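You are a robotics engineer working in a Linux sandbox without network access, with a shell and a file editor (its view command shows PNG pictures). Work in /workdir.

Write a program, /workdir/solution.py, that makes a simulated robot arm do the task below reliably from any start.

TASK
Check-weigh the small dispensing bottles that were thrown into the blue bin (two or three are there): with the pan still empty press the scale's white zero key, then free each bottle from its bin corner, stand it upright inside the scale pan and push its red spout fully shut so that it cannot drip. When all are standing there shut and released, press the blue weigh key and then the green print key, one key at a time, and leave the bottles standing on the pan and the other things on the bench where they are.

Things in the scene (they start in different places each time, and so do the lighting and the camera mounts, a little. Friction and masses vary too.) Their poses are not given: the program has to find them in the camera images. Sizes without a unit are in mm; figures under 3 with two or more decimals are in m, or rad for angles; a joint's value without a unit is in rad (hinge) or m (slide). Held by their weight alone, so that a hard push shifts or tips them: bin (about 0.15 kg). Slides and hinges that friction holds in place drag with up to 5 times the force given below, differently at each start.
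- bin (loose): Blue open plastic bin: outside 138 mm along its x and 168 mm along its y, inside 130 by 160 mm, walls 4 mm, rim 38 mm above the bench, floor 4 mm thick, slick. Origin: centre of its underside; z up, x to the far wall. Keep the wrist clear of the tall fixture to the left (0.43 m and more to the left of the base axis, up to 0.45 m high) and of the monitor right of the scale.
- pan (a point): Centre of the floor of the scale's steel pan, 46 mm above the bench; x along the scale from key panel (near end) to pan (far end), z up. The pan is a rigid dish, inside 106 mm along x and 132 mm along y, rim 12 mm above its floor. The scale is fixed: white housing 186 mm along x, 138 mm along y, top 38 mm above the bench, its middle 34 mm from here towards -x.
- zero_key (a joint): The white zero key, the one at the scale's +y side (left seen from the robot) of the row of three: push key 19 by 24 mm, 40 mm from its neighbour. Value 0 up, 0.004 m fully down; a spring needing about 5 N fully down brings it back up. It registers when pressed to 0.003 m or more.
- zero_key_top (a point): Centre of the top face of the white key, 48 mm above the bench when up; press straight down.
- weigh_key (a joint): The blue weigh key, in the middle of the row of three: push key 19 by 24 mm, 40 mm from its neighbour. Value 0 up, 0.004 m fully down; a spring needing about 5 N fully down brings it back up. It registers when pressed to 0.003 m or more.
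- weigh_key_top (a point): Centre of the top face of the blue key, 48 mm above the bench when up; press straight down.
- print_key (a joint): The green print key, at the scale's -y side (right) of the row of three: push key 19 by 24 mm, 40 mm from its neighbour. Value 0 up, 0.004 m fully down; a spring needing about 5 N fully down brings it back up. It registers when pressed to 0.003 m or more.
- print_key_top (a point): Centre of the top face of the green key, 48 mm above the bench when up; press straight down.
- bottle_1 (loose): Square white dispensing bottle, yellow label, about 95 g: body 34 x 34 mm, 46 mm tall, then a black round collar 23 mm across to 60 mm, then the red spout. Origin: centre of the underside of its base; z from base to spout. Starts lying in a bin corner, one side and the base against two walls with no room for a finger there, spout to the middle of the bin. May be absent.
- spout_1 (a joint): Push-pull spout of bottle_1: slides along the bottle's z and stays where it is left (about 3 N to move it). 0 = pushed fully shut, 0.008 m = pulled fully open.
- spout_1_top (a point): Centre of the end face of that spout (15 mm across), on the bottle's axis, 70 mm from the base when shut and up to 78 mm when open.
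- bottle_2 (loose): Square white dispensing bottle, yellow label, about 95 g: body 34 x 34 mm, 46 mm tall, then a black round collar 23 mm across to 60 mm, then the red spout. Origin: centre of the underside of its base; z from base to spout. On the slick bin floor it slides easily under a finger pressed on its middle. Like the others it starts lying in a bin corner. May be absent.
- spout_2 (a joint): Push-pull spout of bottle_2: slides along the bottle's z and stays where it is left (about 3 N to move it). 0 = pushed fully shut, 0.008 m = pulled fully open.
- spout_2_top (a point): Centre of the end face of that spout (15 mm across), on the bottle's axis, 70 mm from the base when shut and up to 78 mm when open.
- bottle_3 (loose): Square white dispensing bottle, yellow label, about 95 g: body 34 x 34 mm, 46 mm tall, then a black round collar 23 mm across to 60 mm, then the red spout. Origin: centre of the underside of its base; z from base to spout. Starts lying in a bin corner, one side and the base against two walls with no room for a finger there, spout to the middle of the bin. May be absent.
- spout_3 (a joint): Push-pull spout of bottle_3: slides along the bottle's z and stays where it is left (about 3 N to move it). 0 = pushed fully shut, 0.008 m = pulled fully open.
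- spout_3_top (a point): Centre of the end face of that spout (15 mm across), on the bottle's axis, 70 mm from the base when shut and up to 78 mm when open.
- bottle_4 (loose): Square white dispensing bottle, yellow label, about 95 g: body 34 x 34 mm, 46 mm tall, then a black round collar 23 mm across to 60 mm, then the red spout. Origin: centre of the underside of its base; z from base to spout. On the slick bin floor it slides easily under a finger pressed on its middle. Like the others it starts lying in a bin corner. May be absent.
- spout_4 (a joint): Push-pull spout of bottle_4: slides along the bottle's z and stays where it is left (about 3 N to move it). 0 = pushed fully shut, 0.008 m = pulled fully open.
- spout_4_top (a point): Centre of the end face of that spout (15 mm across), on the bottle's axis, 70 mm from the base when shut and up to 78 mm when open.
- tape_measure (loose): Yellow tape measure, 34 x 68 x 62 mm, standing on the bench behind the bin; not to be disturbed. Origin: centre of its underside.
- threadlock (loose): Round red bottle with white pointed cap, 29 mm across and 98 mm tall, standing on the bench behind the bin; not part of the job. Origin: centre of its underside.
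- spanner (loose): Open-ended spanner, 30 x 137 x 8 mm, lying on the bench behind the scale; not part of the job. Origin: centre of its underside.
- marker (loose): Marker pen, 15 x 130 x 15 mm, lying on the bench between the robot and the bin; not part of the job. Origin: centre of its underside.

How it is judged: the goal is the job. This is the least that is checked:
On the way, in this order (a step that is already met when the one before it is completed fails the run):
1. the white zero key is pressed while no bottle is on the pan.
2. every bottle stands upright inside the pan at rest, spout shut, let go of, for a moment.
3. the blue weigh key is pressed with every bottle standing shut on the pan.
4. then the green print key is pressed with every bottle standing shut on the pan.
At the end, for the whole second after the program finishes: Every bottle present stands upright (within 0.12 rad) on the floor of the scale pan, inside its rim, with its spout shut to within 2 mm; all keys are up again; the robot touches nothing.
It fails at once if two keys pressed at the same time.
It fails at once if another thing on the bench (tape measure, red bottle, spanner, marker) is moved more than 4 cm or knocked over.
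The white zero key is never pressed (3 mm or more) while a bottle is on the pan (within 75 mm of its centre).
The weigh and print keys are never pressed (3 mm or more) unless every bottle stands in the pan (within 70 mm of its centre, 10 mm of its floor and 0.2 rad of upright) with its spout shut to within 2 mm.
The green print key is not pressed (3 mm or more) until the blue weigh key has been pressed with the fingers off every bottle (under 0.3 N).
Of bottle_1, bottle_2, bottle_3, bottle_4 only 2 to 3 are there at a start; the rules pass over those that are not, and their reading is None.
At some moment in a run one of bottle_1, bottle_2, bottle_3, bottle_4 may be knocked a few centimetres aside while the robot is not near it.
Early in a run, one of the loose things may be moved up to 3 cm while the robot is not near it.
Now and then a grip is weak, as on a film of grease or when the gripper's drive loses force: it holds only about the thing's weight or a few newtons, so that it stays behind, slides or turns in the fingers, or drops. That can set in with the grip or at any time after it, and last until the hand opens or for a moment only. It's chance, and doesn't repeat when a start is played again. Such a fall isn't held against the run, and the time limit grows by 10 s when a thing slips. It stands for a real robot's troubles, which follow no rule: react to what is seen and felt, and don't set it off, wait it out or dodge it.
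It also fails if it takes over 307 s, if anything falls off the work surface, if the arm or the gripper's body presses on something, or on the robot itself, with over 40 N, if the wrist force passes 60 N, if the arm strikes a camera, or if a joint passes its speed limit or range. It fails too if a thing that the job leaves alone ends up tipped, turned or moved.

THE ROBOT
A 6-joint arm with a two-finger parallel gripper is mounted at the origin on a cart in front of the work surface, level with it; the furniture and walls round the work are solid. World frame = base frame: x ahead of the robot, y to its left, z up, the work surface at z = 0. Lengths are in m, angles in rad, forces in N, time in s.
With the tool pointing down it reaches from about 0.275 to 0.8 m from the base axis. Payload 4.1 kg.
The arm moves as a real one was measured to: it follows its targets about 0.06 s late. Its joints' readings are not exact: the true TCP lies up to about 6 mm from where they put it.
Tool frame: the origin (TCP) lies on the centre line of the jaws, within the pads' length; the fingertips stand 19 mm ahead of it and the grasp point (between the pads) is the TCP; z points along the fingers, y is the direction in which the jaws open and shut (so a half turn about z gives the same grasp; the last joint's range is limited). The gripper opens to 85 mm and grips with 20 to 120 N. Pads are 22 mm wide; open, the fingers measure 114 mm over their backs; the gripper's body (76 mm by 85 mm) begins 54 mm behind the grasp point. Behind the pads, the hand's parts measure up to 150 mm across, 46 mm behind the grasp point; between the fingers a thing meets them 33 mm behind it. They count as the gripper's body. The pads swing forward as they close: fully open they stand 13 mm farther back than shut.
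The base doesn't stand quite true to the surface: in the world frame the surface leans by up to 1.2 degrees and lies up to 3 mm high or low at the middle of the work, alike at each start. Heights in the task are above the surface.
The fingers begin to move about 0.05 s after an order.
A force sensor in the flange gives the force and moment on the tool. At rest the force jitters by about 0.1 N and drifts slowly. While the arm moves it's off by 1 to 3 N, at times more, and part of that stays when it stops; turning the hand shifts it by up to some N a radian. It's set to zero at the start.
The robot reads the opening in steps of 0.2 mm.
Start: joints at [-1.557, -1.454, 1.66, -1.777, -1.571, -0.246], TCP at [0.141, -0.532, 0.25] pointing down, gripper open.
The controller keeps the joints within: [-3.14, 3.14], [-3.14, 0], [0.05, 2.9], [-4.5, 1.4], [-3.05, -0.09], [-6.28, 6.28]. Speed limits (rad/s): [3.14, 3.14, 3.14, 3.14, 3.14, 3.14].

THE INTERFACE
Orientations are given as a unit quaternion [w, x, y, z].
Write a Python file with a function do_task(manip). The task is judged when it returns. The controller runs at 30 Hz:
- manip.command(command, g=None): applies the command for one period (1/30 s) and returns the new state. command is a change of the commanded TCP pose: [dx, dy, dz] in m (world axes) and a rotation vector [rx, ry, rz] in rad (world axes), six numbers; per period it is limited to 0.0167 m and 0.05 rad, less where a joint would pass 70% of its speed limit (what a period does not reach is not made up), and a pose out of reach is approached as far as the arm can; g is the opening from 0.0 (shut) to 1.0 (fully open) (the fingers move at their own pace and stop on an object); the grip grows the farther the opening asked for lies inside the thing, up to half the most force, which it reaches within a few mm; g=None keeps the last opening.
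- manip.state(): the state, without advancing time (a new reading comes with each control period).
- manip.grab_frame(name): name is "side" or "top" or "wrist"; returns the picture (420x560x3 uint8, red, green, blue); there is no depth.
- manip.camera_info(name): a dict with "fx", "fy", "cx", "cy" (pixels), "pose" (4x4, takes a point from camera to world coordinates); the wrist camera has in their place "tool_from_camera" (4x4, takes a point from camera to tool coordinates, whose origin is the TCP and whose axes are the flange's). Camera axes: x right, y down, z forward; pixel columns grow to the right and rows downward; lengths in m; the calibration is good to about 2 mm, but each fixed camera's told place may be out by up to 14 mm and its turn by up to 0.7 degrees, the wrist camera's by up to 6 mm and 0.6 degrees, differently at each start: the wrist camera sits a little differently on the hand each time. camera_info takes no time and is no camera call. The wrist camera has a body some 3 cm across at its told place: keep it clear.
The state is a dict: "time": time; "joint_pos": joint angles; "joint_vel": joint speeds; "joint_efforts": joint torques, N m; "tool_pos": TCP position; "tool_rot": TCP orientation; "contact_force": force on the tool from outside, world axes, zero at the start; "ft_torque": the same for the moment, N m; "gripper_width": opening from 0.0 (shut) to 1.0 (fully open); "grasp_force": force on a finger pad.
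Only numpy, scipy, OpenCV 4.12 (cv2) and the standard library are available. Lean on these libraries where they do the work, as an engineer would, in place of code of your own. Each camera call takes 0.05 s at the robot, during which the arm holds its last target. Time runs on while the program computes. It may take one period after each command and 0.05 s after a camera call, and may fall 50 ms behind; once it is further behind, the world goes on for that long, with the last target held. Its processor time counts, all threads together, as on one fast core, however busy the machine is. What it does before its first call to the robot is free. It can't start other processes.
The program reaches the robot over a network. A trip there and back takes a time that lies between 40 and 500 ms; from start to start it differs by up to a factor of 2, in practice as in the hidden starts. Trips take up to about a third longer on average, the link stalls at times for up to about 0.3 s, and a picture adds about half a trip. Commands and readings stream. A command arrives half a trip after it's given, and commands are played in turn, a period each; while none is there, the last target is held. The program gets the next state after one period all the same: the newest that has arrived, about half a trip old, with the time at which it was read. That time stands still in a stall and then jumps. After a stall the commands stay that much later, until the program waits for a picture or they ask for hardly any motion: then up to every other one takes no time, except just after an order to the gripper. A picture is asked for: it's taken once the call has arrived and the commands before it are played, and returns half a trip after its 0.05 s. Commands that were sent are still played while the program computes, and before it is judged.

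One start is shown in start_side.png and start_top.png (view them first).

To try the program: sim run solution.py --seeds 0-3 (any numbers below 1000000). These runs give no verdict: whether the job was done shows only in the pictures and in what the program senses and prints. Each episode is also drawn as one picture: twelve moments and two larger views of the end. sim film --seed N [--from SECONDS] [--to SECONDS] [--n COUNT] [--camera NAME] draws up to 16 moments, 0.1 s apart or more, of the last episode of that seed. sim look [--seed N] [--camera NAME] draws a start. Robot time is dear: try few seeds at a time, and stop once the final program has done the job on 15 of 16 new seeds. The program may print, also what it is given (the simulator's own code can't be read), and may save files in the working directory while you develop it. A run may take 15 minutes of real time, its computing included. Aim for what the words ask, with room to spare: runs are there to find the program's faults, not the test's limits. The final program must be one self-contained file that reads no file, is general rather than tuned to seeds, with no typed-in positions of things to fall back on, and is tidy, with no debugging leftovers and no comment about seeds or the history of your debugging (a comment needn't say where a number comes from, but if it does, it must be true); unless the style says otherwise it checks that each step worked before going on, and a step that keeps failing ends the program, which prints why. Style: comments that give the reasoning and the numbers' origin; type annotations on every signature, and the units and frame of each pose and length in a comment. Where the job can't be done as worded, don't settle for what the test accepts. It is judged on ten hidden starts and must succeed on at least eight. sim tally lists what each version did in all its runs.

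View /workdir/start_side.png

View /workdir/start_top.png

```bash
cd /workdir; ls -la; sim --help; sim run --help; sim look --help; sim film --help; nproc; python3 -V; python3 -c "import matplotlib, PIL"
```

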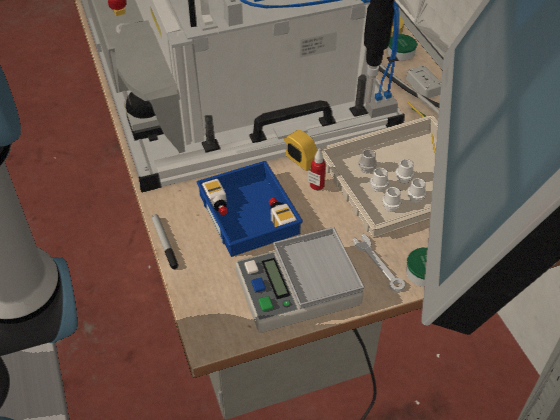

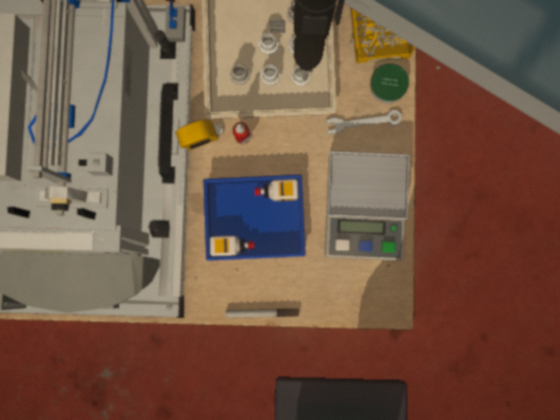

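```text
total 664
drwxr-xr-x  3 agent agent   4096 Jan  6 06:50 .
drwxr-xr-x 23 root  root    4096 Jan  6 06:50 ..
drwxr-xr-x  2 agent agent   4096 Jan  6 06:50 pics
-rw-r--r--  1 agent agent 366696 Jan  1  1970 start_side.png
-rw-r--r--  1 agent agent 297135 Jan  1  1970 start_top.png
usage: sim [-h] {run,look,film,tally} ...

positional arguments:
  {run,look,film,tally}

options:
  -h, --help            show this help message and exit
usage: sim run [-h] [--seeds SEEDS] [--film] program

positional arguments:
  program

options:
  -h, --help     show this help message and exit
  --seeds SEEDS
  --film
usage: sim look [-h] [--seed SEED] [--camera CAMERA]

options:
  -h, --help       show this help message and exit
  --seed SEED
  --camera CAMERA
usage: sim film [-h] [--seed SEED] [--from START] [--to STOP] [--n N]
                [--camera CAMERA]

options:
  -h, --help       show this help message and exit
  --seed SEED
  --from START
  --to STOP
  --n N
  --camera CAMERA
4
Python 3.13.15
Traceback (most recent call last):
  File "<string>", line 1, in <module>
    import matplotlib, PIL
ModuleNotFoundError: No module named 'matplotlib'
```

```bash
cd /workdir; for s in 1 2 3 4 5 6; do sim look --seed $s --camera top; done; sim look --seed 1 --camera wrist; ls pics; sim tally
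cat > probe.py <<'E'
import numpy as np, cv2, time
def do_task(m):
    np.set_printoptions(precision=4,suppress=True)
    print(m.state())
    for n in ("side","top","wrist"):
        print(n,m.camera_info(n))
    for i in range(3):
        t=m.state()['time']; m.grab_frame('top'); print(t,m.state()['time'])
    for i in range(10):
        print(m.command(np.zeros(6))['time'])
    import os; print(os.getcwd(), os.listdir('.'), dir(m))
E
sim run probe.py --seeds 0
```

```text
picture: /workdir/pics/look_1.png
picture: /workdir/pics/look_2.png
picture: /workdir/pics/look_3.png
picture: /workdir/pics/look_4.png
picture: /workdir/pics/look_5.png
picture: /workdir/pics/look_6.png
picture: /workdir/pics/look_7.png
look_1.png
look_2.png
look_3.png
look_4.png
look_5.png
look_6.png
look_7.png
no runs yet
seed 0: ran (2.04 s)
  peaks (forces smoothed over 0.04 s; joint_speed as a share of its limit): {'wrist_N': 0.03, 'joint_speed': 0.0}
  printed:
    {'time': 0.0, 'joint_pos': array([-1.5571, -1.4535,  1.66  , -1.7773, -1.5708, -0.2461]), 'joint_vel': array([ 0.0018, -0.0008, -0.0032, -0.0014, -0.0023, -0.0003]), 'joint_efforts': array([ -0.2091, -28.2771, -22.6194,  -2.5105,  -0.0205,   0.0018]), 'tool_pos': array([ 0.1413, -0.5315,  0.2503]), 'tool_rot': array([-0.    ,  0.7928, -0.6095, -0.    ]), 'contact_force': array([0., 0., 0.]), 'ft_torque': array([-0.0001, -0.0013,  0.0008]), 'grasp_force': 0.0, 'gripper_width': 1.0001405152224825}
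    side {'fx': 744.2513514573935, 'fy': 744.2513514573935, 'cx': 276.27591162423727, 'cy': 207.48586702210252, 'pose': array([[ 0.9454, -0.2461,  0.2137,  0.2565],
           [-0.3258, -0.6958,  0.6401, -0.7051],
           [-0.0089, -0.6747, -0.738 ,  1.0246],
           [ 0.    ,  0.    ,  0.    ,  1.    ]])}
    top {'fx': 773.8869035292232, 'fy': 773.8869035292232, 'cx': 283.95399105022716, 'cy': 208.76981948039008, 'pose': array([[-0.0031, -0.994 ,  0.1089,  0.4206],
           [-1.    ,  0.0021, -0.0096,  0.1698],
           [ 0.0093, -0.1089, -0.994 ,  1.3722],
           [ 0.    ,  0.    ,  0.    ,  1.    ]])}
    wrist {'fx': 366.16953739304364, 'fy': 366.16953739304364, 'cx': 276.2705118364339, 'cy': 205.35282763974914, 'tool_from_camera': array([[ 0.0004, -0.9575, -0.2885,  0.0728],
           [ 1.    ,  0.0005, -0.0003, -0.0155],
           [ 0.0004, -0.2885,  0.9575, -0.1223],
           [ 0.    ,  0.    ,  0.    ,  1.    ]])}
    0.0 0.1
    0.1 0.2167
    0.2167 0.35
    0.3833
    0.4167
    0.4583
    0.4833
    0.5167
    0.5583
    0.5833
    0.6167
    0.65
    0.675
    /workdir ['start_side.png', 'pics', 'probe.py', 'start_top.png'] ['IKError', '__class__', '__delattr__', '__dict__', '__dir__', '__doc__', '__eq__', '__format__', '__ge__', '__getattribute__', '__getstate__', '__gt__', '__hash__', '__init__', '__init_subclass__', '__le__', '__lt__', '__module__', '__ne__', '__new__', '__reduce__', '__reduce_ex__', '__repr__', '__setattr__', '__sizeof__', '__str__', '__subclasshook__', '__weakref__', 'camera_info', 'command', 'grab_frame', 'state']
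seed 0 drawn, picture: /workdir/pics/film_1_0.png
1 run
```

```bash
cd /workdir; python3 -c "
import cv2,numpy as np
ims=[cv2.imread(f'pics/look_{i}.png') for i in range(1,8)]
print([i.shape for i in ims])
c=[cv2.resize(i[60:360,130:460],None,fx=2,fy=2,interpolation=cv2.INTER_CUBIC) for i in ims[:6]]
cv2.imwrite('m.png',np.vstack([np.hstack(c[:3]),np.hstack(c[3:])]))"
```

View /workdir/m.png

View /workdir/pics/look_7.png

View /workdir/pics/film_1_0.png

```text
[(420, 560, 3), (420, 560, 3), (420, 560, 3), (420, 560, 3), (420, 560, 3), (420, 560, 3), (420, 560, 3)]
```

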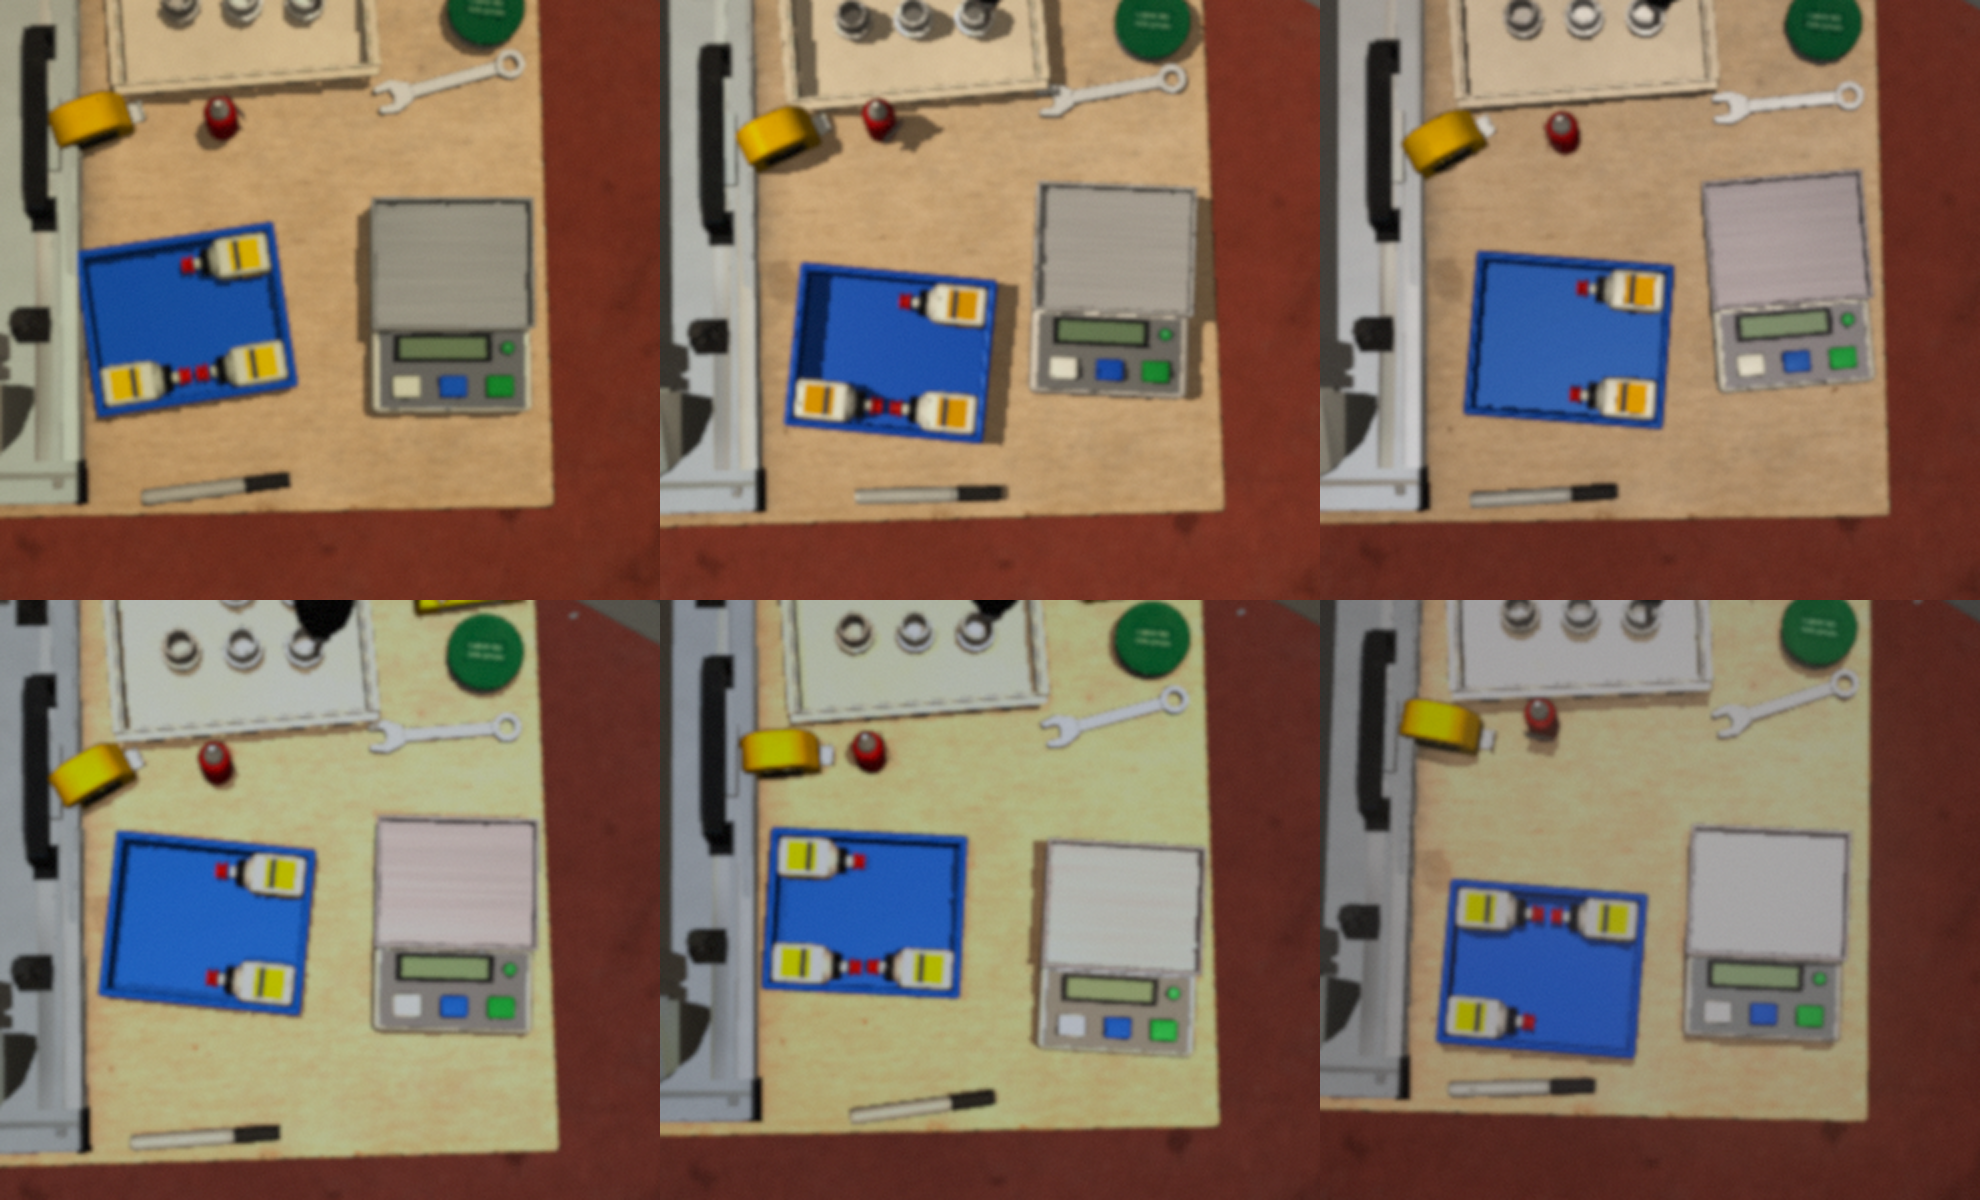

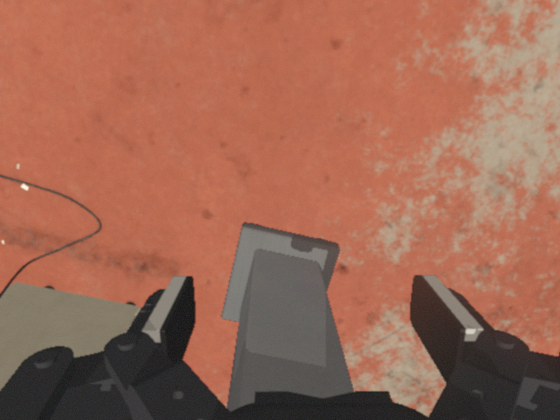

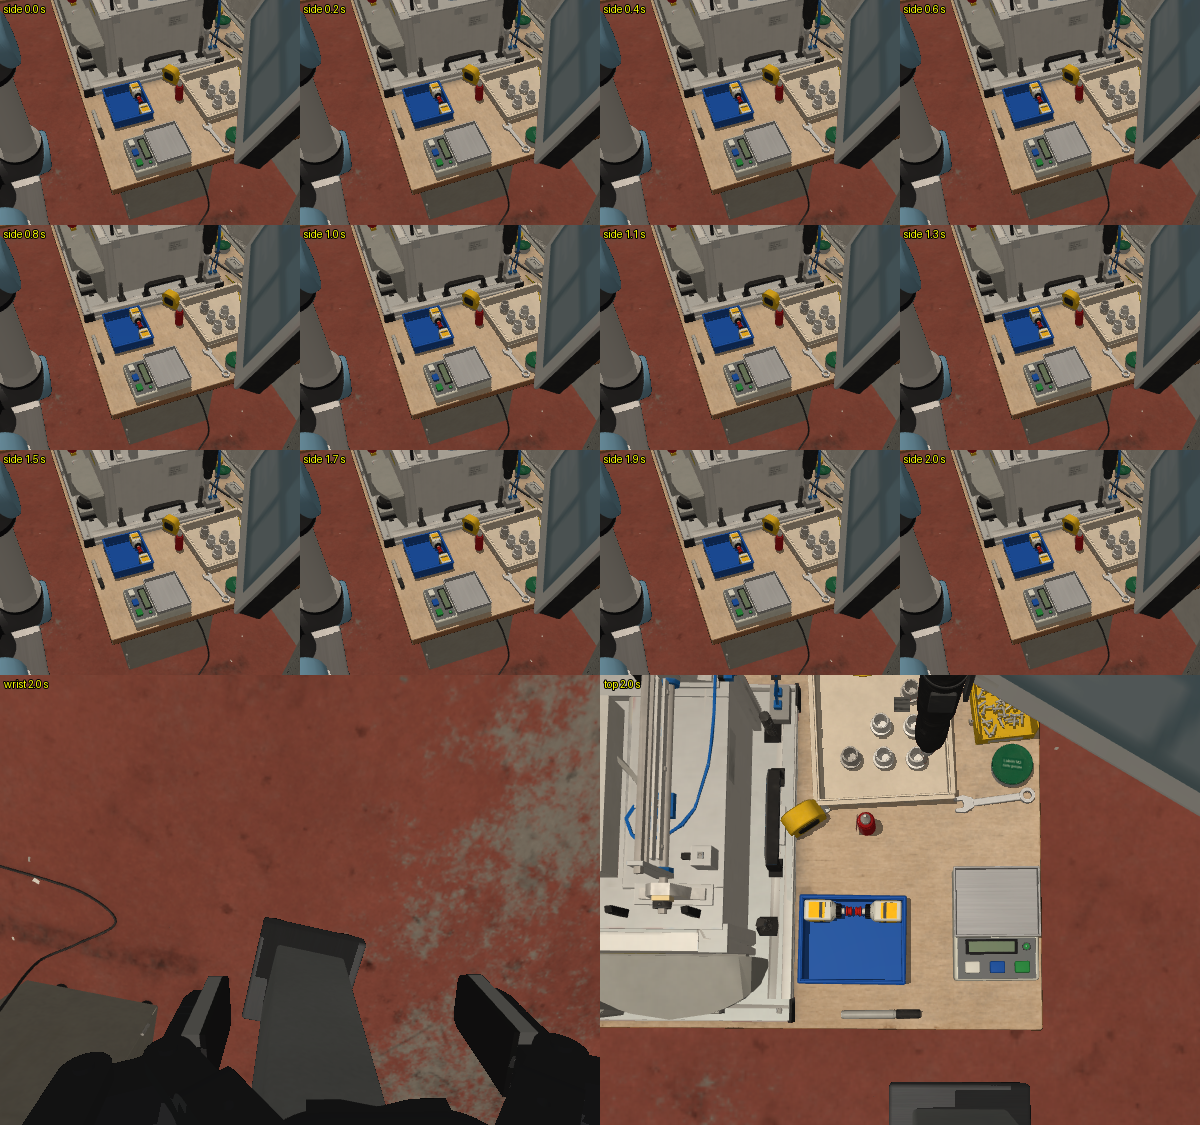

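```bash
cd /workdir; mkdir -p d; cat > lib0.py <<'E'
import numpy as np, cv2, pickle
from scipy.spatial.transform import Rotation as Rot
DT=1/30
def ori(yaw,tilt=0.0):
    return Rot.from_euler('z',yaw)*Rot.from_euler('y',-tilt)*Rot.from_euler('x',np.pi)
class Arm:
    def __init__(s,m):
        s.m=m; s.s=m.state(); s.p=np.array(s.s['tool_pos']); s.r=s.rot(); s.log=[]; s.shots=[]
    def rot(s): return Rot.from_quat(s.s['tool_rot'],scalar_first=True)
    def step(s,p=None,r=None,g=None):
        p=s.p if p is None else np.array(p,float); r=s.r if r is None else r
        s.s=s.m.command(np.r_[p-s.p,(r*s.r.inv()).as_rotvec()],g); s.p=p; s.r=r
        s.log.append(np.r_[s.s['time'],p,s.s['tool_pos'],s.s['contact_force'],s.s['gripper_width'],s.s['grasp_force'],s.s['ft_torque']])
    def move(s,p,r=None,v=0.25,w=0.9,g=None):
        r=s.r if r is None else r; p=np.array(p,float); p0=s.p; r0=s.r; rv=(r*r0.inv()).as_rotvec()
        d=np.linalg.norm(p-p0); a=np.linalg.norm(rv)
        T=max(1.5*d/v,1.5*a/w,np.sqrt(6*d/0.8),np.sqrt(6*a/3),DT); n=int(np.ceil(T/DT))
        for i in range(1,n+1):
            u=i/n; u=u*u*(3-2*u); s.step(p0+u*(p-p0),Rot.from_rotvec(u*rv)*r0,g)
    def wait(s,t,g=None):
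        for i in range(int(t/DT)): s.step(g=g)
    def shot(s,name='wrist'):
        im=s.m.grab_frame(name); s.s=s.m.state()
        s.shots.append(dict(name=name,im=im,info=s.m.camera_info(name),s=s.s))
        print(len(s.shots)-1,name,round(s.s['time'],2),np.round((s.s['tool_pos']-s.p)*1e3,2),np.round((s.rot()*s.r.inv()).as_rotvec()*1e3,1),np.round(s.s['joint_pos'],2),np.round(s.s['contact_force'],1))
    def save(s,tag):
        pickle.dump(dict(shots=s.shots,log=np.array(s.log)),open(f'd/{tag}.pkl','wb'))
E
cat lib0.py > probe.py; cat >> probe.py <<'E'
def do_task(m):
    a=Arm(m); a.shot('top'); a.shot('side')
    tag='p%d'%int(abs(m.camera_info('top')['pose'][0,3])*1e5)
    a.move([0.44,0.0,0.2],ori(0))
    def v(p,r,g=None):
        a.move(p,r,g=g); a.wait(0.4); a.shot()
    v([0.5,0.0,0.15],ori(0))
    v([0.5,0.0,0.15],ori(0),0.0)
    v([0.5,0.0,0.15],ori(1.57),1.0)
    v([0.5,0.0,0.15],ori(-1.57))
    v([0.5,0.0,0.15],ori(0,0.6))
    v([0.56,0.0,0.13],ori(0,0.96)); a.shot('side'); a.shot('top')
    v([0.54,0.1,0.17],ori(0))
    v([0.52,0.2,0.15],ori(0))
    v([0.54,0.21,0.10],ori(0))
    v([0.54,0.21,0.12],ori(1.57))
    v([0.54,0.21,0.12],ori(-1.57)); a.shot('side')
    v([0.54,0.21,0.10],ori(-1.57,-0.6)); a.shot('side')
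    a.save(tag); print(tag)
E
sim run probe.py --seeds 1,5
```

```text
seed 1: ran (36.6 s)
  peaks (forces smoothed over 0.04 s; joint_speed as a share of its limit): {'wrist_N': 2.3, 'joint_speed': 0.53}
  printed:
    0 top 0.09 [-0.    0.01 -0.02] [ 0. -0. -0.] [-1.56 -1.45  1.66 -1.78 -1.57 -0.25] [ 0.1 -0.1 -0.1]
    1 side 0.23 [-0.    0.01  0.  ] [0. 0. 0.] [-1.56 -1.45  1.66 -1.78 -1.57 -0.25] [-0.1 -0.1 -0.2]
    2 wrist 5.22 [-0.01 -0.02 -0.  ] [-0.  0. -0.] [-0.27 -1.49  1.97 -2.05 -1.57 -0.27] [1.4 5.3 0.4]
    3 wrist 5.78 [-0.01  0.    0.01] [-0. -0. -0.] [-0.27 -1.49  1.97 -2.05 -1.57 -0.27] [1.6 5.2 0.3]
    4 wrist 8.94 [ 0.   -0.01  0.01] [-0. -0.  0.] [-0.27 -1.49  1.97 -2.05 -1.57 -1.84] [-4.6  7.6  0.3]
    5 wrist 14.73 [ 0. -0. -0.] [-0.  0.  0.] [-0.27 -1.49  1.97 -2.05 -1.57  1.3 ] [-1.2 -0.1  0.1]
    6 wrist 18.04 [-0.01  0.    0.  ] [-0. -0. -0.] [-0.39 -1.64  2.43 -2.93 -1.36 -0.32] [-1.2  5.5  1.7]
    7 wrist 19.44 [-0.    0.    0.01] [-0. -0.  0.] [-0.39 -1.25  2.48 -3.73 -1.25 -0.23] [-2.9  5.2  1.8]
    8 side 19.57 [-0.    0.04 -0.01] [0.  0.  0.1] [-0.39 -1.25  2.48 -3.73 -1.25 -0.23] [-2.9  5.2  1.9]
    9 top 19.68 [-0.01 -0.01  0.  ] [ 0.  0. -0.] [-0.39 -1.25  2.48 -3.73 -1.25 -0.23] [-3.1  5.   1.8]
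    10 wrist 21.81 [ 0.   -0.02 -0.  ] [-0.  0. -0.] [-0.06 -1.4   1.81 -1.98 -1.57 -0.06] [1.6 4.9 0.2]
    11 wrist 23.24 [-0.    0.   -0.01] [-0.  0.  0.] [ 0.12 -1.36  1.82 -2.03 -1.57  0.12] [1.7 5.1 0.3]
    12 wrist 24.44 [0.   0.   0.01] [-0. -0. -0.] [ 0.14 -1.25  1.82 -2.14 -1.57  0.14] [ 1.4  5.3 -0. ]
    13 wrist 27.59 [-0.02 -0.   -0.02] [0.  0.1 0. ] [ 0.14 -1.28  1.8  -2.09 -1.57 -1.43] [-4.1  7.5 -0.6]
    14 wrist 33.42 [ 0.01 -0.    0.02] [ 0. -0.  0.] [ 0.14 -1.28  1.8  -2.09 -1.57  1.71] [-1.  -0.5 -0.1]
    15 side 33.52 [-0.01  0.02 -0.01] [0. 0. 0.] [ 0.14 -1.28  1.8  -2.09 -1.57  1.71] [-1.  -0.3 -0.1]
    16 wrist 35.15 [-0.01  0.02  0.  ] [0. 0. 0.] [-0.13 -1.27  1.96 -2.18 -0.98  1.42] [-0.6 -1.7 -2.8]
    17 side 35.27 [-0.02  0.   -0.01] [-0.  0.  0.] [-0.13 -1.27  1.96 -2.18 -0.98  1.42] [-0.8 -1.6 -2.6]
    p41060
seed 5: ran (37.04 s)
  peaks (forces smoothed over 0.04 s; joint_speed as a share of its limit): {'wrist_N': 3.75, 'joint_speed': 0.53}
  printed:
    0 top 0.09 [-0.02  0.   -0.01] [ 0.1  0.  -0. ] [-1.56 -1.45  1.66 -1.78 -1.57 -0.25] [ 0.1 -0.1 -0.1]
    1 side 0.46 [-0.02 -0.01 -0.01] [ 0.   0.  -0.1] [-1.56 -1.45  1.66 -1.78 -1.57 -0.25] [ 0.1 -0.   0. ]
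    2 wrist 5.46 [-0.02 -0.01 -0.02] [ 0.   0.1 -0.1] [-0.27 -1.49  1.97 -2.05 -1.57 -0.27] [-1.5 -2.5  0.3]
    3 wrist 6.03 [-0.01  0.01  0.  ] [ 0.   0.  -0.1] [-0.27 -1.49  1.97 -2.05 -1.57 -0.27] [-1.5 -2.9 -0.1]
    4 wrist 9.2 [-0.04  0.01 -0.04] [-0.   0.1 -0.1] [-0.27 -1.49  1.97 -2.05 -1.57 -1.84] [ 1.  -5.3  0.2]
    5 wrist 15.01 [-0.04 -0.   -0.02] [ 0.   0.1 -0. ] [-0.27 -1.49  1.97 -2.05 -1.57  1.3 ] [0.5 0.1 0.2]
    6 wrist 18.32 [-0.02  0.01 -0.02] [ 0.   0.1 -0. ] [-0.39 -1.64  2.43 -2.93 -1.36 -0.32] [-3.9 -2.8 -2.5]
    7 wrist 19.71 [-0.02 -0.   -0.02] [ 0.   0.1 -0. ] [-0.39 -1.25  2.48 -3.73 -1.25 -0.23] [-4.4 -2.9 -4.2]
    8 side 19.85 [ 0.   -0.01 -0.01] [ 0.  0. -0.] [-0.39 -1.25  2.48 -3.73 -1.25 -0.23] [-4.5 -2.9 -4.3]
    9 top 19.98 [-0.02 -0.02 -0.02] [ 0.1  0.1 -0.1] [-0.39 -1.25  2.48 -3.73 -1.25 -0.23] [-4.5 -2.9 -4.2]
    10 wrist 22.12 [-0.02  0.01 -0.01] [ 0.  0. -0.] [-0.06 -1.4   1.81 -1.98 -1.57 -0.06] [-1.5 -3.  -0.3]
    11 wrist 23.58 [-0.02 -0.   -0.02] [-0.   0.1 -0.1] [ 0.12 -1.36  1.82 -2.03 -1.57  0.12] [-1.6 -3.1  0.1]
    12 wrist 24.79 [-0.04  0.03 -0.02] [-0.   0.1 -0. ] [ 0.14 -1.25  1.82 -2.14 -1.57  0.14] [-1.7 -2.8 -0. ]
    13 wrist 27.97 [-0.01  0.   -0.02] [-0.1 -0.  -0. ] [ 0.14 -1.28  1.8  -2.09 -1.57 -1.43] [ 1.1 -5.2 -0.1]
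    14 wrist 33.79 [-0.01 -0.   -0.01] [ 0.   0.  -0.1] [ 0.14 -1.28  1.8  -2.09 -1.57  1.71] [ 1.2 -0.2 -0.3]
    15 side 33.92 [-0.01  0.02 -0.02] [ 0.  0. -0.] [ 0.14 -1.28  1.8  -2.09 -1.57  1.71] [ 1.2 -0.  -0.5]
    16 wrist 35.58 [-0.01  0.02 -0.01] [ 0.  0. -0.] [-0.13 -1.27  1.96 -2.18 -0.98  1.42] [ 0.5 -3.7  0.5]
    17 side 35.72 [-0.02  0.02  0.01] [ 0.  0. -0.] [-0.13 -1.27  1.96 -2.18 -0.98  1.42] [ 0.7 -3.4  0.3]
    p39104
seed 1 drawn, picture: /workdir/pics/film_3_1.png
seed 5 drawn, picture: /workdir/pics/film_3_5.png
2 run
```

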